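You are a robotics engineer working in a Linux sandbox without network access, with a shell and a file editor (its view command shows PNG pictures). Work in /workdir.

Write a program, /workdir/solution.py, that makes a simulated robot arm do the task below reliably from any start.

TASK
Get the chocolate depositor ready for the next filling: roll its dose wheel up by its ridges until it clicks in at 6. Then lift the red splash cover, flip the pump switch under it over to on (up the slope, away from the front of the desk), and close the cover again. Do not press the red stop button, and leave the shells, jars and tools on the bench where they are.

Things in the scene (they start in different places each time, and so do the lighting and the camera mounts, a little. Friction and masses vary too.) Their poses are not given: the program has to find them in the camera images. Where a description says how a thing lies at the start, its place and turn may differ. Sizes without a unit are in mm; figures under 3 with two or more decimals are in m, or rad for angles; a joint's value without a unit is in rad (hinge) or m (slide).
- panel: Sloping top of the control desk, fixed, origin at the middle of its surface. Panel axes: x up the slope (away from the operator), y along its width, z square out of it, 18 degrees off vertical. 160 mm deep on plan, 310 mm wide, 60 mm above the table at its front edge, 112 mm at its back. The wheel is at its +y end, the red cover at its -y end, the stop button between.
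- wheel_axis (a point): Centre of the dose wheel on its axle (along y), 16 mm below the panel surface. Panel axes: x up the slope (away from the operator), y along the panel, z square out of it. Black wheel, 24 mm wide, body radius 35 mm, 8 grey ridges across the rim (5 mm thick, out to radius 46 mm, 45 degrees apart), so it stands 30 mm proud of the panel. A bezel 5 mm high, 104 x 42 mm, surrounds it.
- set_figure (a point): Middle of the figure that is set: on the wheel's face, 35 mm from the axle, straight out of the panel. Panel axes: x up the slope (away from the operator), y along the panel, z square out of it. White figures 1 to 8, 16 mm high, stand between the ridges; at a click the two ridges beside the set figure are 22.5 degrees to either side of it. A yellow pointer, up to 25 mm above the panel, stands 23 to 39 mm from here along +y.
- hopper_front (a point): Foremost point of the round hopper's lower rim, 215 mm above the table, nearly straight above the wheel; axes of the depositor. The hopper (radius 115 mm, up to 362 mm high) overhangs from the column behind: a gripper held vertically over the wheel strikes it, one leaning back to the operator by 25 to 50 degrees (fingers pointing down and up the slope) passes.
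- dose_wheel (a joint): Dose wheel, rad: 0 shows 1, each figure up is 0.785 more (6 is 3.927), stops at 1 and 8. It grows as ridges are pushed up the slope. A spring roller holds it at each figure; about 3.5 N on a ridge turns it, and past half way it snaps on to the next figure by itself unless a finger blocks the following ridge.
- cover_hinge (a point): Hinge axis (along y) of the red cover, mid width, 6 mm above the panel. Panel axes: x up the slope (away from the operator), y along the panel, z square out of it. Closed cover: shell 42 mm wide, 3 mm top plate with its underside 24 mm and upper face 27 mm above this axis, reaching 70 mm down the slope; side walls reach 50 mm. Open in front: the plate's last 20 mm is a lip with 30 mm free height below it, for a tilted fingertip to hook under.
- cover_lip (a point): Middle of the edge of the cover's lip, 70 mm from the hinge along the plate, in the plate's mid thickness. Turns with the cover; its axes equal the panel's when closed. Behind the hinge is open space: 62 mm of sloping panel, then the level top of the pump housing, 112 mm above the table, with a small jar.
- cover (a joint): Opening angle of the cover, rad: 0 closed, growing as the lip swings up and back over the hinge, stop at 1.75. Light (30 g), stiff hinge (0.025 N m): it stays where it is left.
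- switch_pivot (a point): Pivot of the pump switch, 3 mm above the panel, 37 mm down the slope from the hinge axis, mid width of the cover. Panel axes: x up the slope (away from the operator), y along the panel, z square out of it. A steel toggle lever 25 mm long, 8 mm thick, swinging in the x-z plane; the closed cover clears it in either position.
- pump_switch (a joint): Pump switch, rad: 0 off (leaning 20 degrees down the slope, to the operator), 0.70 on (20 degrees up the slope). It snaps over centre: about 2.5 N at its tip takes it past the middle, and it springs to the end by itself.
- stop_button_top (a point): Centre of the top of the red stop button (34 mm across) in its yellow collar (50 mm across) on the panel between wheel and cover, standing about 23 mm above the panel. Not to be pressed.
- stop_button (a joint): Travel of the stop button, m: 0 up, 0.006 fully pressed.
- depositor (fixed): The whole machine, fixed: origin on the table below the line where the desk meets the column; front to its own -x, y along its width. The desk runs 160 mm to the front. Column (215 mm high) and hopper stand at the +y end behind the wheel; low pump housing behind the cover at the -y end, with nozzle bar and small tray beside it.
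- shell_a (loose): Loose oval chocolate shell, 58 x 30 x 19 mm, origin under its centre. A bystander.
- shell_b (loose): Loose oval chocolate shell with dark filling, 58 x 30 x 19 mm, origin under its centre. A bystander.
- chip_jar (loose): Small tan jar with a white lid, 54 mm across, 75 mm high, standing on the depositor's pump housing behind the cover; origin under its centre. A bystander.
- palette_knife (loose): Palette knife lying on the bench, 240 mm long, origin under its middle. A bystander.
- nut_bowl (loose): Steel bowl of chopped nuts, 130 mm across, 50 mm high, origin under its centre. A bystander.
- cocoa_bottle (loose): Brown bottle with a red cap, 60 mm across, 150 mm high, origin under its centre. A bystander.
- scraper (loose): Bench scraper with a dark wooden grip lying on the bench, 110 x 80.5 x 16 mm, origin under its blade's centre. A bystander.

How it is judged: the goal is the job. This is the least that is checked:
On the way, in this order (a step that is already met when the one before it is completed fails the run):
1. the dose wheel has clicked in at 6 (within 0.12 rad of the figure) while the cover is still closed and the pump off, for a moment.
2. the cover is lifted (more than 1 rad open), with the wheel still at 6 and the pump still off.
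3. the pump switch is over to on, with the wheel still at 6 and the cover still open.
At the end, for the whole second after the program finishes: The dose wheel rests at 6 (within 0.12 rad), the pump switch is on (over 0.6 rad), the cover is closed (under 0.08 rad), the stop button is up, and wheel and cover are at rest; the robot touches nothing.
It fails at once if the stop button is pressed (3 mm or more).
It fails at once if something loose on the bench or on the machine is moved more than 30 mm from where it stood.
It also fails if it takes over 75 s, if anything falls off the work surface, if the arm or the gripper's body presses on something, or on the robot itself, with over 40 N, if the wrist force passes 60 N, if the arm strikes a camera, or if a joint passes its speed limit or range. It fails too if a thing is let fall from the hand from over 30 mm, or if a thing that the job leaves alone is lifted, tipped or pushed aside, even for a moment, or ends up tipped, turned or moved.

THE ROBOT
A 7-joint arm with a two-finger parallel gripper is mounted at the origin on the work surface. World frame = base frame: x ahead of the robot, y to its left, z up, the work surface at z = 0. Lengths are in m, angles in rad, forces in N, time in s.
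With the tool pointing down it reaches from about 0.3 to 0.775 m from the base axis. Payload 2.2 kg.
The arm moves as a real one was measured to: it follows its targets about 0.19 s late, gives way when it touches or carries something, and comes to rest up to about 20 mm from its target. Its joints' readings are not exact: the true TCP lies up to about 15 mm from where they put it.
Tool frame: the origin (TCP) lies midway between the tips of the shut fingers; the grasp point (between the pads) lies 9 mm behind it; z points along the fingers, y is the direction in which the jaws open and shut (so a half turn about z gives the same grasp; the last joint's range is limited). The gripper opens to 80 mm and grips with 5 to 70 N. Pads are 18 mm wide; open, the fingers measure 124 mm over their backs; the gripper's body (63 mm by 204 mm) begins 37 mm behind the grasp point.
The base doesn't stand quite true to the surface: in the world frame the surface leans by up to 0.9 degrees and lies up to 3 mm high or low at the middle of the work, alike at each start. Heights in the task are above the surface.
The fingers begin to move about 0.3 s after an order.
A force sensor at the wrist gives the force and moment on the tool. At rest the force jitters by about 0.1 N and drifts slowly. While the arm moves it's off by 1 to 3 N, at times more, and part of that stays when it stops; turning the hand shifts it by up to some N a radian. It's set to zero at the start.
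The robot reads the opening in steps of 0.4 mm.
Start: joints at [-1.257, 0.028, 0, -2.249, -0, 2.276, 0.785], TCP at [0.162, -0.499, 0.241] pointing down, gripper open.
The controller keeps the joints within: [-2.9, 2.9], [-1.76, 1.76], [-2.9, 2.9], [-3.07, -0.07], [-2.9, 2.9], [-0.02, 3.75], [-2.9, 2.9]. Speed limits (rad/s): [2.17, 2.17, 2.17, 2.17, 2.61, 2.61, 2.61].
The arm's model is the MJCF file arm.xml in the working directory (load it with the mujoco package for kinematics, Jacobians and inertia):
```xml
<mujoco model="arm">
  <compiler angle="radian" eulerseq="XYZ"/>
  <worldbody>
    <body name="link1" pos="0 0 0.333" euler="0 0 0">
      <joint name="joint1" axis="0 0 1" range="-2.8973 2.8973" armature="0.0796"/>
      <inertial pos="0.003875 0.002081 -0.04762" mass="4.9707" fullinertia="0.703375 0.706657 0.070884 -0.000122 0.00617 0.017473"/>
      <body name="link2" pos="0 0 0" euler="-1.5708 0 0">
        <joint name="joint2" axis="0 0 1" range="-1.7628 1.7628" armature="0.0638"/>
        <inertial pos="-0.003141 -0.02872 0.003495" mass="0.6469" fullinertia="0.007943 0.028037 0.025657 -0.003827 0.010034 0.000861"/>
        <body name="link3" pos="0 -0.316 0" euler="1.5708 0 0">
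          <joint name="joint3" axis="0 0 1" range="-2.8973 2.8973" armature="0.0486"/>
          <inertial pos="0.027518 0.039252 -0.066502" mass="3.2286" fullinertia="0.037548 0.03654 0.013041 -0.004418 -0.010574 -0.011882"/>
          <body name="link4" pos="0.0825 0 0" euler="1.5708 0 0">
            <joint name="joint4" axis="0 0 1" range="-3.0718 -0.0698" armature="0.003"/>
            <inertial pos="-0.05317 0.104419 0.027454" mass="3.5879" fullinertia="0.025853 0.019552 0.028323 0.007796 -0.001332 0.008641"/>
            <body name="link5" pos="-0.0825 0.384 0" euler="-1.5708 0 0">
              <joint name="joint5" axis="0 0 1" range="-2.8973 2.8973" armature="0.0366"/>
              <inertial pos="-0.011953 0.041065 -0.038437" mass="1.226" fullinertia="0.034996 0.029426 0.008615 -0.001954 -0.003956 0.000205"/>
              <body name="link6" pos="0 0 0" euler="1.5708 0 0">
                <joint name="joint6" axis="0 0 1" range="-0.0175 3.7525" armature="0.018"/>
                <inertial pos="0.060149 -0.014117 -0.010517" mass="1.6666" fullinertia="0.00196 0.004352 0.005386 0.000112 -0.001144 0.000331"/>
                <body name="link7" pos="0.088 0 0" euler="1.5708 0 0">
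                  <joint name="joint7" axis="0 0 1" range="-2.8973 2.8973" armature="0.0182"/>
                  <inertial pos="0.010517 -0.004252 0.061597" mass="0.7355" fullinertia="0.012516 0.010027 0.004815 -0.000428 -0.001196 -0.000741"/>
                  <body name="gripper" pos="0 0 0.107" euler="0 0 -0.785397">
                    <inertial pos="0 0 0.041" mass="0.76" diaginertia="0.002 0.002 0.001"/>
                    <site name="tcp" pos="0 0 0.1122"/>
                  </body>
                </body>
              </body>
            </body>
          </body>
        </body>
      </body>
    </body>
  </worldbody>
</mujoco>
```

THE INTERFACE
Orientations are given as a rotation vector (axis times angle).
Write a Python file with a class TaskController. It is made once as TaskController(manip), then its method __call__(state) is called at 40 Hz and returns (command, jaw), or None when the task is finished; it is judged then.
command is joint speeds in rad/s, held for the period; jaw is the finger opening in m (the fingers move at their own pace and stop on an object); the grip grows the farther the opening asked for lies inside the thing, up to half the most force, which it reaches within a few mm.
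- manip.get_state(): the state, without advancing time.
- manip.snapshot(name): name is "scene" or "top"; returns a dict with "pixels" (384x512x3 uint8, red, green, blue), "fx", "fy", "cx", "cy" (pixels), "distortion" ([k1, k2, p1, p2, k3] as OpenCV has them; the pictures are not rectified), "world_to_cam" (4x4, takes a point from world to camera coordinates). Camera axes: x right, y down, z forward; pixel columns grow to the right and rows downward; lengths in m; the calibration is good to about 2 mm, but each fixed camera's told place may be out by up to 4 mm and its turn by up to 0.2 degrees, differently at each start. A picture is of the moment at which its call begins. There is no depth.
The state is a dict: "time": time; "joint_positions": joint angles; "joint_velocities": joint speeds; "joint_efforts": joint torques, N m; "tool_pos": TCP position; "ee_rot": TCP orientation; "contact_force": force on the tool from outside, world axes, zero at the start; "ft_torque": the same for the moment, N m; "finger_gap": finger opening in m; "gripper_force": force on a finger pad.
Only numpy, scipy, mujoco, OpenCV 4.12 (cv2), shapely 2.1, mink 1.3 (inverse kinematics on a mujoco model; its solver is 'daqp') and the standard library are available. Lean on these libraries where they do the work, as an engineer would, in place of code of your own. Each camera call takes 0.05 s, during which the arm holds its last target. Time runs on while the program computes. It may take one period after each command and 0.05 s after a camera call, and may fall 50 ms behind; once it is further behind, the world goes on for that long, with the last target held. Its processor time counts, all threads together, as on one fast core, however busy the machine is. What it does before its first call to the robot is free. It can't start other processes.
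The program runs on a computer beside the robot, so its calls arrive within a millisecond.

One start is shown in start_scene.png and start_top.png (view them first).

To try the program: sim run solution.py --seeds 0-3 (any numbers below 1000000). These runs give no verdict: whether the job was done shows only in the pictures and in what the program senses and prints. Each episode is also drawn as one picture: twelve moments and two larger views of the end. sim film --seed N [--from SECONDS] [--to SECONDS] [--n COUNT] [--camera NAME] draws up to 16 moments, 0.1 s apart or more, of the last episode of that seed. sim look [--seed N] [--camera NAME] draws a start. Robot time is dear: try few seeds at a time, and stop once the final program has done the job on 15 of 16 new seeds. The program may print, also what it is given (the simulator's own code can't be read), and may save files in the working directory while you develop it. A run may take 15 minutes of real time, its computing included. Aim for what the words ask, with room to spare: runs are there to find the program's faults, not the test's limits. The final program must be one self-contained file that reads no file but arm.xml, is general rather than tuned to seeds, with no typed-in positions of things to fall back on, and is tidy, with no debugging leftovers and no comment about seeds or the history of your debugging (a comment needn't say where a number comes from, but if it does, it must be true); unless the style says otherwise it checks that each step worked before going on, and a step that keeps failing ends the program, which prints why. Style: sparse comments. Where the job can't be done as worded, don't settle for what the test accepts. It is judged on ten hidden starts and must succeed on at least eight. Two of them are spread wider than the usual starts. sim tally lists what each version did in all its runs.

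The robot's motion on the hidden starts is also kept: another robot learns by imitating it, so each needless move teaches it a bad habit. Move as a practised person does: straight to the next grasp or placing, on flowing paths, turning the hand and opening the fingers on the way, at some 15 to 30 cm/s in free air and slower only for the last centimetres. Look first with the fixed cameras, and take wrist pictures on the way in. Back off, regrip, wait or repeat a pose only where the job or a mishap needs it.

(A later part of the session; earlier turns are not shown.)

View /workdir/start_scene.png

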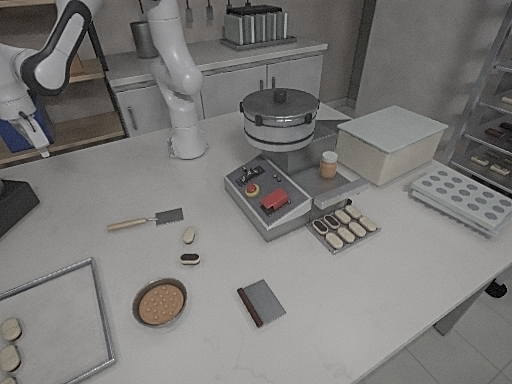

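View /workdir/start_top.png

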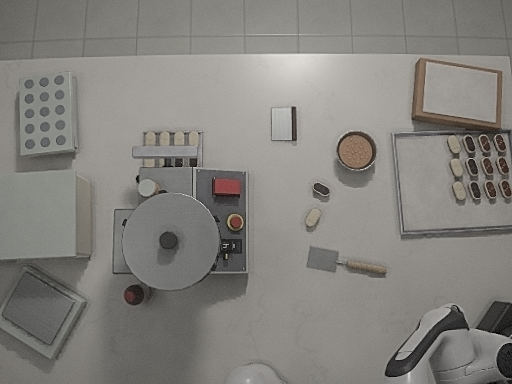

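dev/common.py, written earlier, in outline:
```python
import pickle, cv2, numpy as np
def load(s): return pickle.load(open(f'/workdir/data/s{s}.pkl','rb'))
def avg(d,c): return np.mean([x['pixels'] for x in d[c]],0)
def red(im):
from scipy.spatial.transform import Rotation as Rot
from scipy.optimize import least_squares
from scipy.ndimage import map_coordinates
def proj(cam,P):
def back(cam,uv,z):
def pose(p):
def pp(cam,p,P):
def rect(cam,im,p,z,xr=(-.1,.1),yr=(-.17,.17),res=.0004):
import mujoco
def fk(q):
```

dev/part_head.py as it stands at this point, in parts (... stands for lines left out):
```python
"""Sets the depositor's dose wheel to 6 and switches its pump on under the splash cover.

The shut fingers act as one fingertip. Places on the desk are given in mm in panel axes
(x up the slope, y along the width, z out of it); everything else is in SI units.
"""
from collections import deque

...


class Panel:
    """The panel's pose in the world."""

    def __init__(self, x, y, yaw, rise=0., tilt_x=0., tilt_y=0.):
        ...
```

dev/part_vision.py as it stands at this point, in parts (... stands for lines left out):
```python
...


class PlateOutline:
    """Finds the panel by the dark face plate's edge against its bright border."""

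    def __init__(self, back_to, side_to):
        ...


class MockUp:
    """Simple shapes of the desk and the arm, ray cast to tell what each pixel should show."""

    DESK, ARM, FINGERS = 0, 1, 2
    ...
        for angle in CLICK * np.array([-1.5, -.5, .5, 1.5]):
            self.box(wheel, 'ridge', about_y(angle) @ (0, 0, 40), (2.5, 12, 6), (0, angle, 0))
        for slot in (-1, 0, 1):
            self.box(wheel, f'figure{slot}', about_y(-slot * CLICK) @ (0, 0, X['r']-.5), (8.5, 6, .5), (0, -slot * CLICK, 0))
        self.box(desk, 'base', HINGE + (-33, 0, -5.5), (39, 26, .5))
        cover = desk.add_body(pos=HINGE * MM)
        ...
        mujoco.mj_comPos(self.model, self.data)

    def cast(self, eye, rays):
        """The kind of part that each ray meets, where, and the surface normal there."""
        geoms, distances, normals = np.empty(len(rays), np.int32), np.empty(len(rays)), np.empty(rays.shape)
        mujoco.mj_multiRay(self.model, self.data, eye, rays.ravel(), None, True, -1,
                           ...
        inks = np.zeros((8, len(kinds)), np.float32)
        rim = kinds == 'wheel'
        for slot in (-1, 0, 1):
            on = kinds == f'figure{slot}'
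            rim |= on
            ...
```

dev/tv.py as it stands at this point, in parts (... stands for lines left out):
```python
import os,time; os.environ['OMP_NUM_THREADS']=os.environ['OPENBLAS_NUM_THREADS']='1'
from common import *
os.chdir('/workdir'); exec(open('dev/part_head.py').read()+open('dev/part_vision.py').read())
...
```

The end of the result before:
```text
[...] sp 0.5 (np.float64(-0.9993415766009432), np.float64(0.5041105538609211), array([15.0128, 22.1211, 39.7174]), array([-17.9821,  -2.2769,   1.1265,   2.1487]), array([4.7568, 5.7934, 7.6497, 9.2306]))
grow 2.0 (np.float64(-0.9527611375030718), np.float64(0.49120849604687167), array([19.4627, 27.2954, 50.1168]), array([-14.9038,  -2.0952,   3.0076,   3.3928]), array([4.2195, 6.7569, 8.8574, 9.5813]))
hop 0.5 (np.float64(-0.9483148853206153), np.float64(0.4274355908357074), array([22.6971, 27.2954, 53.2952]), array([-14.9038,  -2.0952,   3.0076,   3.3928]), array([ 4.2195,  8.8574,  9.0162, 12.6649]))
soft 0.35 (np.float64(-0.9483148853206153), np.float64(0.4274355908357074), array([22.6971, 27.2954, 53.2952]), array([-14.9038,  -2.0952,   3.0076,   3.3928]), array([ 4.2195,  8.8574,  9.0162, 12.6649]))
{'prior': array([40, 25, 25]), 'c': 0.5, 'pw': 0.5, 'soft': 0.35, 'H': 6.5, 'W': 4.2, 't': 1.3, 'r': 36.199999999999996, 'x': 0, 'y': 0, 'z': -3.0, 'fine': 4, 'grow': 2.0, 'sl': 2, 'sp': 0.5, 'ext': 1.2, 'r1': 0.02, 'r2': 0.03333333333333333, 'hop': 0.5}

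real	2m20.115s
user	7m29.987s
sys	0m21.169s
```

```bash
cd /workdir; cat > solution.py <<'E'
"""Sets the depositor's dose wheel to 6 and switches its pump on under the splash cover.

The shut fingers act as one fingertip. Places on the desk are given in mm in panel axes
(x up the slope, y along the width, z out of it); everything else is in SI units.
"""
from collections import deque

import cv2
import mink
import mujoco
import numpy as np
from scipy.interpolate import CubicSpline
from scipy.ndimage import map_coordinates
from scipy.optimize import least_squares
from scipy.spatial.transform import Rotation

MM = 1e-3
DT = 0.025

SLOPE = np.radians(18)
PANEL_HEIGHT = 0.086
FACE_PLATE = (75.6, 148.4, 2.5)  # half sizes and height of the dark plate's outline
AXLE = np.array([-10., 75., -16.])
HINGE = np.array([22., -95., 6.])
PIVOT = HINGE + (-37, 0, -3)
PAD_WIDTH = 18

CLICK = np.pi / 4
DOSE = 6
SETTINGS = np.arange(1, 8.1, .5)  # the wheel can also stand balanced between two figures
SEGMENTS = {1: 'bc', 2: 'abdeg', 3: 'abcdg', 4: 'bcfg', 5: 'acdfg', 6: 'acdefg', 7: 'abc', 8: 'abcdefg'}
COVER_OPEN = 1.3
SWITCH_ON = 0.7
LEAN = 50  # degrees; with less the forearm comes close to the hopper
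TRIES = 3


class StepFailed(Exception):
    pass


def about_y(angle):
    cos, sin = np.cos(angle), np.sin(angle)
    return np.array([[cos, 0, sin], [0, 1, 0], [-sin, 0, cos]])


def box_corners(low, high):
    return np.stack(np.meshgrid(*zip(low, high)), -1).reshape(-1, 3)


class Panel:
    """The panel's pose in the world."""

    def __init__(self, x, y, yaw, rise=0., tilt_x=0., tilt_y=0.):
        self.pose = np.array([x, y, yaw, rise, tilt_x, tilt_y])
        self.yaw = yaw
        self.origin = np.array([x, y, PANEL_HEIGHT + rise])
        self.axes = Rotation.from_euler('XYZ', [tilt_x, tilt_y, yaw]).as_matrix() @ about_y(-SLOPE)

    def to_world(self, points):
        return np.asarray(points) * MM @ self.axes.T + self.origin

    def from_world(self, points):
        return (points - self.origin) @ self.axes / MM


class Picture:
    def __init__(self, shot, joints):
        self.joints = joints
        self.rgb = shot['pixels'].astype(np.float32)
        self.grey = sharp = cv2.cvtColor(self.rgb, cv2.COLOR_RGB2GRAY)
        for _ in range(4):  # takes out the camera's sharpening
            self.grey = (sharp + .85 * cv2.GaussianBlur(self.grey, (7, 7), 1.15)) / 1.85
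        self.light = (self.grey / 100) ** 2
        self.lens = np.array([[shot['fx'], 0, shot['cx']], [0, shot['fy'], shot['cy']], [0, 0, 1]])
        self.distortion = np.asarray(shot['distortion'], float)
        self.rotation, self.shift = np.hsplit(np.asarray(shot['world_to_cam'])[:3], [3])
        self.eye = -self.rotation.T @ self.shift.ravel()

    def project(self, points):
        local = points.reshape(-1, 3) @ self.rotation.T + self.shift.T
        pixels, _ = cv2.projectPoints(local, np.zeros(3), np.zeros(3), self.lens, self.distortion)
        return pixels.reshape(*points.shape[:-1], 2)

    def rays(self, pixels):
        flat = cv2.undistortPoints(np.reshape(pixels, (-1, 1, 2)).astype(float), self.lens, self.distortion)
        rays = np.c_[flat[:, 0], np.ones(len(flat))] @ self.rotation
        return rays / np.linalg.norm(rays, axis=1, keepdims=True)

    def at_height(self, pixel, height):
        ray = self.rays(pixel)[0]
        return self.eye + ray * (height - self.eye[2]) / ray[2]

    def redness(self):
        red, green, blue = cv2.split(self.rgb)
        return (red - green - 1.5 * np.abs(green - blue)) / (red + 20)


def sample(image, pixels):
    return map_coordinates(image, [pixels[..., 1], pixels[..., 0]], order=1, mode='nearest')


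class PlateOutline:
    """Finds the panel by the dark face plate's edge against its bright border."""

    def __init__(self, back_to, side_to, level_weight):
        a, b, z = FACE_PLATE
        sides = [((-a, -140), (-a, 140), (-1, 0), 36), ((a, -140), (a, back_to), (1, 0), 16),
                 ((-68, -b), (68, -b), (0, -1), 18), ((-68, b), (side_to, b), (0, 1), 18)]
        self.points = np.vstack([np.linspace((*p, z), (*q, z), n) for p, q, _, n in sides])
        self.outward = np.vstack([np.tile((*d, 0.), (n, 1)) for _, _, d, n in sides])
        self.level_weight = level_weight

    def edge(self, picture, panel):
        pixels, along, out = (picture.project(panel.to_world(self.points + step))
                              for step in (0, np.cross([0, 0, 1], self.outward), self.outward))
        normals = (along - pixels)[:, ::-1] * [1, -1]
        normals /= np.linalg.norm(normals, axis=1, keepdims=True)
        return pixels, normals * np.sign(np.sum(normals * (out - pixels), axis=1, keepdims=True))

    def search(self, picture, guesses, reach):
        """The best of the guessed panels, each slid up to `reach` pixels over the picture."""
        steps = np.arange(-reach, reach + .1, .75)
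        slides = np.stack(np.meshgrid(steps, steps), -1).reshape(-1, 1, 2)
        found = []
        for panel in guesses:
            pixels, normals = self.edge(picture, panel)
            inner, outer = (sample(picture.grey, pixels + slides + d * normals) for d in (-.8, .8))
            scores = np.clip((outer - inner) / (inner + 10), -.3, .6).mean(1)
            found.append((scores.max(), panel, slides[scores.argmax(), 0]))
        _, panel, slide = max(found, key=lambda item: item[0])
        origin = picture.at_height(picture.project(panel.origin) + slide, PANEL_HEIGHT)
        return Panel(*origin[:2], panel.yaw)

    def refine(self, picture, panel):
        """The panel fitted to the edge, or None if too little of the edge agrees."""
        steps = np.linspace(-1.3, 1.3, 27)
        for _ in range(2):
            pixels, normals = self.edge(picture, panel)
            inner, outer = (sample(picture.light, pixels[:, None] + (steps[:, None] + d) * normals[:, None])
                            for d in (-.5, .5))
            rise = outer - inner
            weights = np.maximum(rise - .7 * rise.max(1, keepdims=True), 0) + 1e-6
            found = pixels + normals * (weights @ steps / weights.sum(1))[:, None]

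            def misses(pose):
                drawn = picture.project(Panel(*pose).to_world(self.points))
                return np.r_[np.sum((drawn - found) * normals, axis=1), pose[3:] * self.level_weight]

            fit = least_squares(misses, panel.pose, loss='soft_l1', f_scale=.2, x_scale='jac', ftol=1e-3)
            panel = Panel(*fit.x)
        agrees = (np.abs(fit.fun[:len(found)]) < .5) & (rise.max(1) > .04)
        return panel if agrees.mean() > .55 else None

    def find_by_cover(self, picture):
        mask = cv2.morphologyEx((picture.redness() > .14).astype(np.uint8), cv2.MORPH_OPEN, np.ones((3, 3)))
        middle = HINGE + (-30, 0, 25)
        height = Panel(0, 0, 0).to_world(middle)[2]
        guesses = []
        for contour in cv2.findContours(mask, cv2.RETR_EXTERNAL, cv2.CHAIN_APPROX_SIMPLE)[0]:
            corners = np.array([picture.at_height(c, height) for c in cv2.boxPoints(cv2.minAreaRect(contour))])
            short, long = sorted(np.diff(corners[:3], axis=0), key=np.linalg.norm)
            if .03 < np.linalg.norm(short) < .065 and .055 < np.linalg.norm(long) < .095:
                swings = np.radians(np.arange(-8, 9, 2))
                for yaw in np.arctan2(long[1], long[0]) % np.pi + np.r_[swings, swings - np.pi]:
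                    origin = corners.mean(0) - Panel(0, 0, yaw).to_world(middle)
                    guesses.append(Panel(*origin[:2], yaw))
        return self.refine(picture, self.search(picture, guesses, 2.25)) if guesses else None

    def find_near(self, picture, panel):
        return self.refine(picture, self.search(picture, [panel], 6))


class MockUp:
    """Simple shapes of the desk and the arm, ray cast to tell what each pixel should show."""

    ROBOT = ['arm', 'hand', 'finger', 'pad']
    SHAPE = mujoco.mjtGeom

    def __init__(self):
        spec = mujoco.MjSpec.from_file('arm.xml')
        self.build_arm(spec)
        self.build_desk(spec)
        self.model = spec.compile()
        self.data = mujoco.MjData(self.model)
        self.kinds = np.array([self.model.geom(i).name.split()[0] for i in range(self.model.ngeom)] + ['nothing'])

    def box(self, body, kind, middle, half, turn=(0, 0, 0)):
        body.add_geom(name=f'{kind} {middle}', type=self.SHAPE.mjGEOM_BOX, pos=np.multiply(middle, MM),
                      size=np.multiply(half, MM), quat=Rotation.from_rotvec(turn).as_quat(scalar_first=True))

    def rod(self, body, kind, start, end, radius, rounded=False):
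        body.add_geom(name=f'{kind} {start}', fromto=np.r_[start, end] * MM, size=[radius * MM, 0, 0],
                      type=self.SHAPE.mjGEOM_CAPSULE if rounded else self.SHAPE.mjGEOM_CYLINDER)

    def build_arm(self, spec):
        for link, start, end, radius in [
                ('link5', (0, 0, -384), (0, 0, -230), 62), ('link5', (0, 60, -200), (0, 78, 0), 50),
                ('link5', (0, 70, 0), (0, 0, 0), 52), ('link7', (0, 0, -45), (0, 0, 75), 50)]:
            self.rod(spec.body(link), 'arm', start, end, radius, rounded=True)
        hand = spec.body('gripper').add_body(pos=spec.site('tcp').pos)
        self.box(hand, 'hand', (0, 0, -79), (19, 102, 33))
        self.box(hand, 'hand', (0, 0, -97), (30, 102, 17))
        self.box(hand, 'pad', (0, 0, -8.5), (8.8, 9.3, 8.5))
        for side in (-1, 1):
            self.box(hand, 'finger', (0, side * 12.2, -8.5), (8.8, 2.9, 8.5))
            self.box(hand, 'finger', (0, side * 17, -25), (9.5, 2.9, 10.5), (side * .52, 0, 0))
            self.box(hand, 'finger', (0, side * 18.5, -40), (10.5, 6.5, 7))

    def build_desk(self, spec):
        desk = spec.worldbody.add_body(mocap=True)
        self.box(desk, 'panel', (0, 0, -5), (84, 155, 5))
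        self.rod(desk, 'hopper', about_y(SLOPE) @ (100, 75, 129), about_y(SLOPE) @ (100, 75, 249), 120)
        self.rod(desk, 'button', (-38, 6, 0), (-38, 6, 23), 17)
        self.box(desk, 'bezel', AXLE + (0, 0, 18.5), (52, 21, 2.5))
        self.box(desk, 'pointer', AXLE + (0, 31, 29), (3, 8, 12))
        wheel, cover, switch = (desk.add_body(pos=axis * MM) for axis in (AXLE, HINGE, PIVOT))
        for body in (wheel, cover, switch):
            body.add_joint(axis=(0, 1, 0))
        self.rod(wheel, 'wheel', (0, -12, 0), (0, 12, 0), 35)
        for angle in CLICK * np.array([-1.5, -.5, .5, 1.5]):
            self.box(wheel, 'ridge', about_y(angle) @ (0, 0, 40), (2.5, 12, 6), (0, angle, 0))
        for slot in (-1, 0, 1):
            angle = -slot * CLICK
            self.box(wheel, f'figure{slot}', about_y(angle) @ (0, 0, 35.7), (8.5, 6, .5), (0, angle, 0))
        self.box(cover, 'cover', (-33, 0, 25.5), (37, 21, 1.5))
        self.box(cover, 'cover', (2.5, 0, 11), (1.5, 21, 14))
        for side in (-1, 1):
            self.box(cover, 'cover', (-23, side * 19.5, 10), (27, 1.5, 14))
        self.rod(switch, 'lever', (0, 0, 0), about_y(-SWITCH_ON / 2) @ (0, 0, 23), 4, rounded=True)

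    def pose(self, panel, joints, wheel=0., cover=0., switch=0.):
        self.data.qpos[:] = np.r_[joints, wheel, cover, switch]
        self.data.mocap_pos[0] = panel.origin
        self.data.mocap_quat[0] = Rotation.from_matrix(panel.axes).as_quat(scalar_first=True)
        mujoco.mj_kinematics(self.model, self.data)
        mujoco.mj_comPos(self.model, self.data)

    def cast(self, eye, rays):
        """The kind of part that each ray meets, where, and the surface normal there."""
        geoms, distances, normals = np.empty(len(rays), np.int32), np.empty(len(rays)), np.empty(rays.shape)
        mujoco.mj_multiRay(self.model, self.data, eye, rays.ravel(), None, True, -1,
                           geoms, distances, normals.ravel(), len(rays), 5.)
        return self.kinds[geoms], eye + rays * distances[:, None], normals


class Window:
    """The part of a picture around some world points, with `fine` rays to a pixel's side."""

    def __init__(self, picture, points, margin, fine):
        pixels = picture.project(points)
        low = np.maximum(np.floor(pixels.min(0)).astype(int) - margin, 0)
        high = np.minimum(np.ceil(pixels.max(0)).astype(int) + margin + 1, picture.grey.shape[::-1])
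        self.area = np.s_[low[1]:high[1], low[0]:high[0]]
        self.fine = fine
        self.grid = np.stack(np.meshgrid(*(a + np.arange((b - a) * fine) / fine for a, b in zip(low, high))), -1)
        self.shape = self.grid.shape[:2]
        self.rays = picture.rays(self.grid)

    def blur(self, layer, pixels=.35):
        return cv2.GaussianBlur(layer.reshape(self.shape).astype(np.float32), (0, 0), pixels * self.fine)

    def grow(self, mask, pixels):
        size = 2 * round(pixels * self.fine) + 1
        disc = cv2.getStructuringElement(cv2.MORPH_ELLIPSE, (size, size))
        return cv2.dilate(mask.reshape(self.shape).astype(np.uint8), disc) > 0

    def coarse(self, layer):
        return layer[::self.fine, ::self.fine]

    def clear(self, kinds):
        """Pixels that neither the robot nor the hopper may cover."""
        return ~self.coarse(self.grow(np.isin(kinds, MockUp.ROBOT), 3) | self.grow(kinds == 'hopper', .5))


def figure_ink(figure, up, left):
    bars = {'a': (6.5, 0), 'b': (3.25, -4.2), 'c': (-3.25, -4.2), 'd': (-6.5, 0),
            'e': (-3.25, 4.2), 'f': (3.25, 4.2), 'g': (0, 0)}
    ink = np.zeros(len(up), bool)
    for x, y in (bars[name] for name in SEGMENTS[figure]):
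        tall, wide = (4.45, 1.3) if y else (1.3, 5.4)
        ink |= (np.abs(up - x) < tall) & (np.abs(left - y) < wide)
    return ink


class Eyes:
    """Measures the desk and the fingers in the two fixed cameras.

    Each camera keeps its own panel pose, which takes up that camera's calibration error.
    """

    def __init__(self):
        self.mock_up = MockUp()
        self.outlines = {'top': PlateOutline(-75, -20, 400), 'scene': PlateOutline(60, 50, 30)}
        self.panels = {}
        self.manip = None

    def picture(self, camera):
        joints = self.manip.get_state()['joint_positions']
        return Picture(self.manip.snapshot(camera), joints)

    def find_desk(self):
        """The panel as the top camera sees it, and the pictures that it was found in."""
        pictures = {camera: self.picture(camera) for camera in self.outlines}
        top = self.outlines['top'].find_by_cover(pictures['top'])
        if top is not None:
            scene = self.outlines['scene'].find_near(pictures['scene'], top)
            self.panels = {'top': top, 'scene': scene} if scene else {'top': top}
        return top, pictures

    def wheel_misfits(self, camera, picture=None):
        """Negative log likelihood of each of SETTINGS; all zero if the figures are hidden."""
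        picture, panel = picture or self.picture(camera), self.panels[camera]
        window = Window(picture, panel.to_world(AXLE + box_corners((-33, -7, 22), (33, 7, 36))), 2, 4)
        views, band = {}, False
        for phase in (0, -.5):
            self.mock_up.pose(panel, picture.joints, wheel=phase * CLICK)
            views[phase] = kinds, _, _ = self.mock_up.cast(picture.eye, window.rays)
            band = band | window.coarse(window.grow(np.char.startswith(kinds, 'figure'), 2))
        rows, columns = np.nonzero(band & window.clear(kinds))
        if len(rows) < 45:
            return np.zeros(len(SETTINGS))

        seen = picture.light[window.area][rows, columns].astype(float)
        trust = (seen / seen.mean() + .5) ** -.5
        trust /= trust.mean()
        seen *= trust
        slides = np.mgrid[-2:3, -2:3].reshape(2, -1, 1)
        spots = (np.clip(rows * window.fine + slides[0], 0, window.shape[0] - 1),
                 np.clip(columns * window.fine + slides[1], 0, window.shape[1] - 1))
        misfits = np.zeros(len(SETTINGS))
        for phase, (kinds, hits, normals) in views.items():
            local, (nx, ny, nz) = panel.from_world(hits) - AXLE, (normals @ panel.axes).T
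            slots = {slot: kinds == f'figure{slot}' for slot in (-1, 0, 1)}
            rim, ridges = np.any([kinds == 'wheel', *slots.values()], axis=0), kinds == 'ridge'
            flank = (rim | ridges) & (np.abs(ny) > .9)
            shades = [np.ones(len(kinds)), flank, kinds == 'bezel']
            shades += [(part & ~flank) * term for part in (rim, ridges) for term in (1, nx, nz)]
            shades = [window.blur(layer)[spots] for layer in shades]
            restraint = np.diag([0.] + [.02] * (len(shades) - 1) + [.001, .03, .03])
            for index in np.flatnonzero((SETTINGS - phase) % 1 == 0):
                ink = np.zeros(len(kinds))
                for slot, on in slots.items():
                    up, left, _ = (local[on] @ about_y((phase - slot) * CLICK)).T
                    ink[on] = figure_ink(round(SETTINGS[index] - phase + slot - 1) % 8 + 1, up, left)
                inks = [window.blur(ink * term)[spots] for term in (1, nx, 2 * nx ** 2)]
                design = np.array(shades + inks).swapaxes(0, 1) * trust
                moments = design @ seen
                weights = np.linalg.solve(design @ design.swapaxes(1, 2) + restraint, moments[..., None])[..., 0]
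                errors = seen @ seen - np.sum(weights * moments, axis=1)
                errors[weights[:, len(shades)] < 0] = errors.max()
                misfits[index] = np.min(len(seen) / 2 * np.log(errors) + np.sum(slides ** 2, axis=(0, 2)) / 4)
        return misfits - misfits.min()

    def finger_error(self):
        """Joint-read minus seen fingertip position (level) and the line of sight, or None."""
        picture = self.picture('top')
        self.mock_up.pose(self.panels['top'], picture.joints)
        tcp = self.mock_up.data.site('tcp')
        tip, reach = tcp.xpos.copy(), 9
        corners = box_corners((-10, -32, -58), (10, 32, 6)) * MM @ tcp.xmat.reshape(3, 3).T + tip
        window = Window(picture, corners, reach, 3)
        kinds, _, _ = self.mock_up.cast(picture.eye, window.rays)
        drawn = window.blur(np.select([kinds == 'pad', np.isin(kinds, ['finger', 'hand'])], [.15, 1.], .5), .45)
        mask = window.grow(np.isin(kinds, ['pad', 'finger']), 2) & ~window.grow(kinds == 'arm', 1)
        inner = (np.s_[reach * window.fine:-reach * window.fine],) * 2
        if mask[inner].sum() < 80 * window.fine ** 2:
            return None
        scores = cv2.matchTemplate(sample(picture.grey, window.grid), drawn[inner], cv2.TM_CCOEFF_NORMED,
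                                   mask=mask[inner].astype(np.float32))
        _, score, _, spot = cv2.minMaxLoc(np.nan_to_num(scores, posinf=0))
        if score < .6:
            return None
        pixel = picture.project(tip) + np.divide(spot, window.fine) - reach
        return tip - picture.at_height(pixel, tip[2]), picture.rays(pixel)[0]

    def cover_angle(self, angles):
        """Which of the angles best explains the red in both pictures, or None if it is hidden."""
        misfits, pixels = np.zeros(len(angles)), 0
        for camera, panel in self.panels.items():
            picture = self.picture(camera)
            window = Window(picture, panel.to_world(HINGE + box_corners((-74, -21, 0), (40, 21, 76))), 1, 1)
            drawn, clear = [], True
            for angle in angles:
                self.mock_up.pose(panel, picture.joints, cover=angle)
                kinds, _, _ = self.mock_up.cast(picture.eye, window.rays)
                drawn.append(window.blur(kinds == 'cover', .8))
                clear = clear & window.clear(kinds) & ~window.grow(kinds == 'button', 3)
            drawn, red = np.array(drawn)[:, clear], picture.redness()[window.area][clear].clip(0)
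            if np.sum(red > .1) > 20:
                red = np.minimum(red / np.median(red[red > .1]), 1)
                misfits += np.sum((drawn - red) ** 2, axis=1)
                pixels += np.sum(red > .5)
        return angles[misfits.argmin()] if pixels > 40 else None

    def switch_evidence(self, cover):
        """Positive if the lever is seen at on, negative if at off, near zero if unclear."""
        return 1.


class Arm:
    """Leads the soft, lagging arm along splines of TCP position and ZYX angles."""

    LEAD = 0.085
    SPEED_LIMIT = 0.8 * np.array([2.17] * 4 + [2.61] * 3)
    JOINT_STIFFNESS = np.diag([40., 30, 50, 25, 35, 25, 10])
    JOINT_DAMPING = np.diag([5.3, 6.4, 6, 5.7, 2.9, 2.3, 1.1])
    FLANGE_STIFFNESS = np.diag([400.] * 3 + [15.] * 3)
    FLANGE_DAMPING = np.diag([37.] * 3 + [2.] * 3)
    FRICTION = np.array([.9, 1.15, .8, .78, .8, .85, .54])
    FINGERS_DOWN = Rotation.from_euler('y', np.pi)
    KP, KI, FF, V0 = .6, 3., .85, .015

    def __init__(self):
        self.model = mujoco.MjModel.from_xml_path('arm.xml')
        self.reference = mink.Configuration(self.model)
        self.reach = mink.FrameTask('tcp', 'site', position_cost=1., orientation_cost=.3)
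        self.elbow_up = mink.PostureTask(self.model, cost=[0, 0, .004, 0, 0, 0, 0], gain=.03)
        self.elbow_up.set_target(np.zeros(7))
        self.calm = mink.DampingTask(self.model, cost=.002)
        self.limits = [mink.ConfigurationLimit(self.model, min_distance_from_limits=.08)]

    def start(self, state):
        self.target = np.array(state['joint_positions'])
        self.reference.update(self.target)
        self.clock = state['time'] + self.LEAD
        self.history = deque([np.r_[self.clock, self.target]], maxlen=10)
        self.speeds, self.bias, self.drag = np.zeros((3, 7))
        angles = (Rotation.from_rotvec(state['ee_rot']) * self.FINGERS_DOWN.inv()).as_euler('ZYX')
        angles[0] %= 2 * np.pi
        self.path = CubicSpline([0, self.clock], [np.r_[state['tool_pos'], angles]] * 2)

    def along(self, order=0):
        return self.path(min(self.clock, self.path.x[-1]), order)

    def plan(self, durations, poses, end_speed=np.zeros(6)):
        """Goes on smoothly from the present motion through the poses; returns their times."""
        times = self.clock + np.cumsum([0, *durations])
        self.path = CubicSpline(times, [self.along(), *poses], bc_type=((1, self.along(1)), (1, end_speed)))
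        return times[1:]

    def command(self, state):
        now = state['time']
        period = max(now + self.LEAD - self.clock, DT)
        self.clock = now + self.LEAD
        pose = self.along()
        turn = Rotation.from_euler('ZYX', pose[3:]) * self.FINGERS_DOWN
        self.reach.set_target(mink.SE3(np.r_[turn.as_quat(scalar_first=True), pose[:3]]))
        speeds = mink.solve_ik(self.reference, [self.reach, self.elbow_up, self.calm], period, 'daqp',
                               limits=self.limits)
        self.reference.integrate_inplace(speeds, period)
        accelerations, self.speeds = (speeds - self.speeds) / period, speeds
        self.history.append(np.r_[self.clock, self.reference.q])
        times, *joints = np.transpose(self.history)
        error = np.array([np.interp(now, times, joint) for joint in joints]) - state['joint_positions']

        flange, inertial = np.empty((6, 7)), np.empty(7)
        mujoco.mj_forward(self.model, self.reference.data)
        mujoco.mj_jacBody(self.model, self.reference.data, flange[:3], flange[3:], self.model.body('gripper').id)
        mujoco.mj_mulM(self.model, self.reference.data, inertial, accelerations)
        stiffness = self.JOINT_STIFFNESS + flange.T @ self.FLANGE_STIFFNESS @ flange
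        damping = self.JOINT_DAMPING + flange.T @ self.FLANGE_DAMPING @ flange
        self.drag += .6 * (self.FF * self.FRICTION * np.tanh(speeds / self.V0) - self.drag)
        self.bias = np.clip(self.bias + self.KI * DT * stiffness @ error, -4, 4)
        torque = damping @ speeds + inertial + self.drag + self.bias
        wanted = self.reference.q + np.linalg.solve(stiffness, torque) + self.KP * error
        command = (wanted - self.target) / DT
        command /= max(1., np.max(np.abs(command) / self.SPEED_LIMIT))
        self.target += command * DT
        return command


def finger_axes(lean):
    """In panel axes: from the fingertip up the finger, and across it to its upper face."""
    turn = about_y(SLOPE - np.radians(lean))
    return turn[:, 2], turn[:, 0]


def under_lip(angle, lean):
    """The fingertip's upper edge while it holds the cover at `angle` from below."""
    lip = HINGE + about_y(angle) @ (-70, 0, 24)
    slant = max(angle, np.pi / 2 + SLOPE - np.radians(lean))
    return lip + about_y(slant) @ (11, 0, 0)


def over_lip(angle, lean, gap=0.):
    """The fingertip's upper edge while its lower side is `gap` from the cover's outer face."""
    lip = HINGE + about_y(angle) @ (-70, 0, 27 + gap)
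    slant = min(angle, np.pi / 2 + SLOPE - np.radians(lean))
    return lip + about_y(slant) @ (12, 0, 0) + PAD_WIDTH * finger_axes(lean)[1]


class TaskController:
    """Waypoints are (seconds, place of the fingertip's upper edge[, lean[, swing]])."""

    LANE = AXLE + (0, -2, 0)  # a little away from the pointer
    FORCE_LIMIT = 25

    def __init__(self, manip):
        self.eyes = Eyes()
        self.eyes.manip = manip
        self.arm = Arm()
        self.error = np.zeros(3)  # joint-read minus true fingertip position
        self.forces = deque(maxlen=8)
        self.steps = self.run()

    def __call__(self, state):
        self.state = state
        self.forces.append(np.array(state['contact_force']))
        try:
            next(self.steps)
        except StopIteration:
            return None
        except StepFailed as failure:
            print(f'Stopped: {failure}')
            return None
        return self.arm.command(self.eyes.manip.get_state()), 0.

    def run(self):
        yield from self.survey()
        yield from self.approach()
        yield from self.set_dose()
        yield from self.open_cover()
        yield from self.switch_on()
        yield from self.close_cover()
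        print('Done: dose at 6, pump on, cover closed.')

    def pose(self, place, lean=LEAN, swing=0):
        angles = np.array([self.panel.yaw + np.radians(swing), -np.radians(lean), 0])
        across = Rotation.from_euler('ZYX', angles).apply([PAD_WIDTH / 2 * MM, 0, 0])
        return np.r_[self.panel.to_world(place) - across + self.error, angles]

    def plan(self, *waypoints):
        return self.arm.plan([point[0] for point in waypoints], [self.pose(*point[1:]) for point in waypoints])

    def tip(self):
        across = Rotation.from_rotvec(self.state['ee_rot']).apply([-PAD_WIDTH / 2 * MM, 0, 0])
        return self.panel.from_world(self.state['tool_pos'] + across - self.error)

    def until(self, time):
        """Follows the plan up to `time`; returns the places passed and the forces met, in panel axes."""
        start, felt = np.mean(self.forces, axis=0), []
        while not felt or self.arm.clock < time - DT / 2:
            yield
            felt.append([self.tip(), (np.mean(list(self.forces)[-3:], axis=0) - start) @ self.panel.axes])
            if np.linalg.norm(felt[-1][1]) > self.FORCE_LIMIT:
                raise StepFailed('the hand ran into something')
        return np.swapaxes(felt, 0, 1)

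    def survey(self):
        for _ in range(TRIES):
            self.panel, pictures = self.eyes.find_desk()
            if self.panel:
                break
        else:
            raise StepFailed('the control desk is not to be seen')
        self.doubt = np.where(SETTINGS < DOSE, 0., 30.)
        self.arm.start(self.eyes.manip.get_state())
        place = self.LANE + (-120, 0, 85)
        way = np.linalg.norm(self.panel.to_world(place) - self.state['tool_pos'])
        self.sighting, _ = self.plan((.5 + way / .3, place, 56), (.9, self.LANE + (-50, 0, 52)))
        for camera in self.eyes.panels:
            yield
            self.doubt += self.eyes.wheel_misfits(camera, pictures[camera])

    def approach(self):
        """Corrects the joint readings: sideways by the top camera, in height by landing on the panel."""
        yield from self.until(self.sighting)
        for _ in range(2 * TRIES):
            sighted = self.eyes.finger_error()
            if sighted:
                break
            yield from self.until(self.arm.clock + .2)
        else:
            raise StepFailed('the fingers are not to be seen')
        self.error, sight = sighted
        _, across = finger_axes(LEAN)
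        landing = self.pose(np.array([-76, self.LANE[1], 0]) + PAD_WIDTH * across)
        sink = np.r_[sight, 0, 0, 0]
        times = self.arm.plan([.95], [landing - .017 * sink], .03 * sink)
        yield from self.until(times[0])
        end, = self.arm.plan([1.3], [landing + .022 * sink], .03 * sink)
        normal = self.panel.axes[:, 2]
        pressures = [force @ normal for force in self.forces]
        while pressures[-1] - np.median(pressures[-14:-3]) < 2:
            if self.arm.clock > end:
                raise StepFailed('the fingers did not meet the panel')
            yield
            pressures.append(self.forces[-1] @ normal)
        self.error = self.error + sight * ((self.state['tool_pos'] - landing[:3]) @ normal) / (sight @ normal)

    def setting(self):
        """The likeliest setting of the wheel, and by how much it beats the next."""
        best, second = np.argsort(self.doubt)[:2]
        return SETTINGS[best], self.doubt[second] - self.doubt[best]

    def count_stroke(self, direction, clicked):
        doubt = np.full(len(SETTINGS), 30.)
        for setting, cost in zip(SETTINGS, self.doubt - self.doubt.min()):
            outcomes = {0: 12, 1: 0, 2: 14} if clicked else {0: 0, 1: 0, 2: 14}
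            if setting % 1:
                outcomes = {-.5: 6, .5: 0, 1.5: 0}
            for clicks, surprise in outcomes.items():
                index = np.abs(SETTINGS - setting - direction * clicks).argmin()
                doubt[index] = min(doubt[index], cost + surprise)
        self.doubt = doubt

    def roll_up(self, entry):
        """One click up; ends above the wheel on the way back."""
        push = [(.3, (-13, 0, 37.5)), (.3, (-2, 0, 41)), (.22, (7, 0, 44.5)), (.2, (6, 0, 52)), (.22, (-9, 0, 56)),
                (.3, (-28, 0, 45))]
        times = self.plan(*[(seconds, self.LANE + place) for seconds, place in entry + push])
        yield from self.until(times[len(entry) - 1])
        places, forces = yield from self.until(times[-2])
        places = places - AXLE
        through = np.any((places[:, 0] > 0) & (places[:, 2] < 47))
        self.count_stroke(1, through and forces[:, 0].min() < -1.5)

    def set_dose(self):
        entry = [(.3, (-43, 0, 33)), (.25, (-25, 0, 35))]
        for _ in range(TRIES + 1):
            while True:
                yield from self.roll_up(entry)
                entry = [(.25, (-27, 0, 44)), (.22, (-23.5, 0, 36))]
                setting, lead = self.setting()
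                if setting >= DOSE or lead < 5:
                    break
            times = self.plan((.35, self.LANE + (-50, -8, 62)), (.45, (-95, 0, 45), 54),
                              (.6, HINGE + (-92, 0, 18), 55))
            yield from self.until(times[0] + .2)
            for camera in self.eyes.panels:
                self.doubt += self.eyes.wheel_misfits(camera)
                yield
            setting, lead = self.setting()
            if setting == DOSE and lead > 4:
                return
            entry = [(1., (-55, 0, 50)), (.4, (-27, 0, 44)), (.22, (-23.5, 0, 36))]
        raise StepFailed('the dose wheel will not go to 6')

    def open_cover(self):
        lean = 55
        angles = np.linspace(0, COVER_OPEN, 6)
        lift = [(.24, under_lip(angle, lean), lean) for angle in angles[1:]]
        top = lift[-1][1]
        times = self.plan((.8, HINGE + (-88, 0, 15), lean), (.4, under_lip(0, lean) - (2, 0, 0), lean), *lift[:-1], (.36, top, lean))
        yield from self.until(times[-1])
        times = self.plan((.45, top + (-42, 0, -10), 53), (.45, PIVOT + (-27, 0, 26)), (.3, PIVOT + (-20, 0, 18)))
        yield from self.until(times[1] - .1)
        self.cover = self.eyes.cover_angle(np.arange(0, 1.8, .1))
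        print(self.cover)

    def switch_on(self):
        times = self.plan((.35, PIVOT + (-19, 0, 18)), (.35, PIVOT + (-6, 0, 18)), (.35, PIVOT + (3, 0, 19)))
        yield from self.until(times[-1])
        times = self.plan((.5, PIVOT + (-15, 0, 45)), (.5, HINGE + (-22, 0, 90)))
        yield from self.until(times[0])
        self.eyes.switch_evidence(self.cover)

    def close_cover(self):
        swing, shift = 14, np.array([0, -4, 0])
        behind = over_lip(self.cover, LEAN, 9) + shift
        angles = np.linspace(self.cover, 0, 6)[1:]
        pull = [(.25, over_lip(angle, LEAN) + shift, LEAN, swing) for angle in angles[:-1]]
        times = self.plan((.45, behind + (-52, 0, 14), LEAN, swing - 3), (.35, behind + (-12, 0, 22), LEAN, swing),
                          (.35, behind, LEAN, swing), (.4, *pull[0][1:]), *pull[1:], (.5, over_lip(0, LEAN, -2) + shift, LEAN, swing))
        yield from self.until(times[-1] + .1)
        times = self.plan((.8, over_lip(0, LEAN, 35) + (-45, 0, 0), LEAN, swing))
        yield from self.until(times[-1] + .1)
        print(self.eyes.cover_angle(np.r_[0:.25:.05, .4:1.8:.3]))
E
cat > dev/lsim.py <<'E'
"""Local stand-in: identified servo + rough mechanism, perception replaced by ground truth."""
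import os,sys; os.environ['OMP_NUM_THREADS']=os.environ['OPENBLAS_NUM_THREADS']='1'
from common import *
os.chdir('/workdir'); sys.path.insert(0,'/workdir'); import solution as S
from collections import deque
class World:
    def __init__(s,pose,start=3,err=(0,0,0),seed=0,mu=1.,fs=1.,verr=(0,0,0)):
        s.rng=rng=np.random.default_rng(seed); s.panel=S.Panel(*pose); s.err=np.array(err)*1e-3; s.verr=np.array(verr)*1e-3
        mk=S.MockUp.__new__(S.MockUp); spec=mujoco.MjSpec.from_file('arm.xml'); mk.build_arm(spec); mk.build_desk(spec)
        wheel=[g for g in spec.geoms if g.name.startswith('wheel')][0].parent
        for a in S.CLICK*np.array([2.5,3.5,4.5,5.5]): mk.box(wheel,'ridge',S.about_y(a)@(0,0,40),(2.5,12,6),(0,a,0))
        for g in spec.geoms:
            k=g.name.split()[0]; rob=k in S.MockUp.ROBOT; g.contype,g.conaffinity=(1,0) if rob else (0,0 if k.startswith('figure') else 1)
            g.friction=[mu,.005,.0001]; g.solref=[.006,1]; g.density=0.1 if rob else 1000
        spec.option.timestep=.001; spec.option.integrator=mujoco.mjtIntegrator.mjINT_IMPLICITFAST; spec.option.cone=1; spec.option.impratio=5; spec.option.noslip_iterations=2
        s.m=m=spec.compile(); s.d=d=mujoco.MjData(m); s.kinds=[m.geom(i).name.split()[0] for i in range(m.ngeom)]
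        m.dof_frictionloss[:]=np.r_[S.Arm.FRICTION*fs*rng.uniform(.9,1.1,7),.015,.025,.003]; m.dof_damping[7:]=[.004,.002,.0005]; m.dof_armature[7:]=[1e-4,1e-4,2e-5]
        m.jnt_limited[7:]=1; m.jnt_range[7:]=[[0,5.5],[0,1.75],[0,.7]]
        d.mocap_pos[0]=s.panel.origin+s.err; d.mocap_quat[0]=Rot.from_matrix(s.panel.axes).as_quat(scalar_first=True)
        d.qpos[:7]=[-1.257,.028,0,-2.249,0,2.276,.785]; d.qpos[7]=(start-1)*S.CLICK; s.tg=d.qpos[:7].copy(); s.buf=deque([s.tg.copy()]*76,maxlen=76)
        s.bias=np.array([.5,1.2,-.5,-.6,0,.3,0])*rng.uniform(.5,1.3,7); mujoco.mj_forward(m,d); s.F=np.zeros(3); s.log=[]; s.hits={}; s.clear=9
        s.hop=s.kinds.index('hopper'); s.btn=s.kinds.index('button'); s.rob=[i for i,k in enumerate(s.kinds) if k in S.MockUp.ROBOT]; s.mins={}
    def step(s,cmd,n=25):
        m,d,A=s.m,s.d,S.Arm; J=np.zeros((6,m.nv)); F=np.zeros(3); f=np.zeros(6)
        mujoco.mj_jacBody(m,d,J[:3],J[3:],m.body('gripper').id); J=J[:,:7]; K=A.JOINT_STIFFNESS+J.T@A.FLANGE_STIFFNESS@J; Dm=A.JOINT_DAMPING+J.T@A.FLANGE_DAMPING@J
        for i in range(n):
            s.tg=s.tg+cmd*.001; s.buf.append(s.tg)
            d.qfrc_applied[:7]=K@(s.buf[0]-d.qpos[:7])-Dm@d.qvel[:7]+d.qfrc_bias[:7]+s.bias
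            d.qfrc_applied[7]=-.135*np.sin(8*d.qpos[7]); d.qfrc_applied[9]=.06*np.clip((d.qpos[9]-.35)/.2,-1,1); mujoco.mj_step(m,d)
            for c in range(d.ncon):
                con=d.contact[c]; mujoco.mj_contactForce(m,d,c,f); w=con.frame.reshape(3,3).T@f[:3]; a,b=s.kinds[con.geom1],s.kinds[con.geom2]
                if a in S.MockUp.ROBOT: w=-w
                else: a,b=b,a
                F+=w/n; s.hits[a,b]=max(s.hits.get((a,b),0),np.linalg.norm(F))
        s.F=F
        for k,g in (('hop',s.hop),('btn',s.btn)):
            for i in s.rob:
                x=mujoco.mj_geomDistance(m,d,i,g,.1,None)*1e3; kk=(k,'arm' if s.kinds[i]=='arm' else 'hand')
                if x<s.mins.get(kk,(99,))[0] and x!=0: s.mins[kk]=(round(x),round(d.time,1))
    def get_state(s):
        d=s.d; return dict(time=d.time,joint_positions=d.qpos[:7].copy(),tool_pos=d.site_xpos[0].copy(),ee_rot=Rot.from_matrix(d.site_xmat[0].reshape(3,3)).as_rotvec(),contact_force=s.F+s.rng.normal(0,.25,3))
class Oracle:
    def __init__(s,w): s.manip=s.w=w; s.panels={'top':0,'scene':0}
    def snap(s): s.w.step(np.zeros(7),50)
    def find_desk(s): s.snap(); return s.w.panel,{'top':1,'scene':1}
    def wheel_misfits(s,c,p=None):
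        if p is None: s.snap()
        return 20.*(abs(S.SETTINGS-1-s.w.d.qpos[7]/S.CLICK)>.25)
    def finger_error(s): s.snap(); return s.w.err*[1,1,0]+s.w.verr,np.array([0,0,-1.])
    def cover_angle(s,a): s.snap(); s.snap(); return a[abs(a-s.w.d.qpos[8]).argmin()]
    def switch_evidence(s,c): s.snap(); return 10. if s.w.d.qpos[9]>.6 else -10.
def run(pose=(.55,.08,1.57),**k):
    w=World(pose,**k); c=S.TaskController(w); c.eyes=Oracle(w); L=[]
    while w.d.time<60:
        st=w.get_state(); r=c(st)
        if r is None: break
        h=np.array(c.arm.history); qd=np.array([np.interp(st['time'],h[:,0],h[:,j+1]) for j in range(7)])
        tip=w.panel.from_world(st['tool_pos']-w.err+Rot.from_rotvec(st['ee_rot']).apply([-.009,0,0]))
        L.append(np.r_[st['time'],tip,(st['tool_pos']-fk(qd)[0])@w.panel.axes*1e3,w.F@w.panel.axes,w.d.qpos[7]/S.CLICK+1,w.d.qpos[8:10],r[0],w.d.qpos[:7],w.d.qvel[:7]]); w.step(r[0])
    return w,c,np.array(L)
def show(L):
    plot(L[:,0],[('tip',L[:,1:4].clip(-130,130)),('err',L[:,4:7].clip(-10,10)),('F',L[:,7:10]),('mech',L[:,10:13]),('cmd',L[:,13:20]),('qv',L[:,27:34])])
if __name__=='__main__':
    w,c,L=run(err=(5,-6,4),start=2); show(L); print(w.d.time,L[-1,10:13],w.hits,w.mins,(c.error-w.err)*1e3,L[:,20:27].min(0),L[:,20:27].max(0))
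E
cd dev; time python lsim.py
```

View /tmp/a.png

```text
1.3
0.0
Done: dose at 6, pump on, cover closed.
20.250000000001766 [ 6.0067 -0.037  -3.893 ] {('finger', 'panel'): np.float64(18.45545250296272), ('pad', 'panel'): np.float64(18.08514450047861), ('pad', 'ridge'): np.float64(185.7634975848621), ('finger', 'ridge'): np.float64(81.06270368650185), ('pad', 'wheel'): np.float64(10.482544064755212), ('finger', 'wheel'): np.float64(10.537360060639742), ('pad', 'cover'): np.float64(1.4825522659621728), ('finger', 'cover'): np.float64(2.182850010297302)} {('btn', 'hand'): (24, 16.0), ('hop', 'arm'): (36, 10.5), ('btn', 'arm'): (88, 5.2), ('hop', 'hand'): (25, 17.6)} [ 0.      0.     -0.1041] [-1.2573  0.028  -0.0153 -2.3158  0.      1.6674  0.785 ] [-0.074   0.8256  0.0789 -1.4077  1.0858  2.276   1.69  ]

real	0m2.842s
user	0m2.606s
sys	0m0.134s
```

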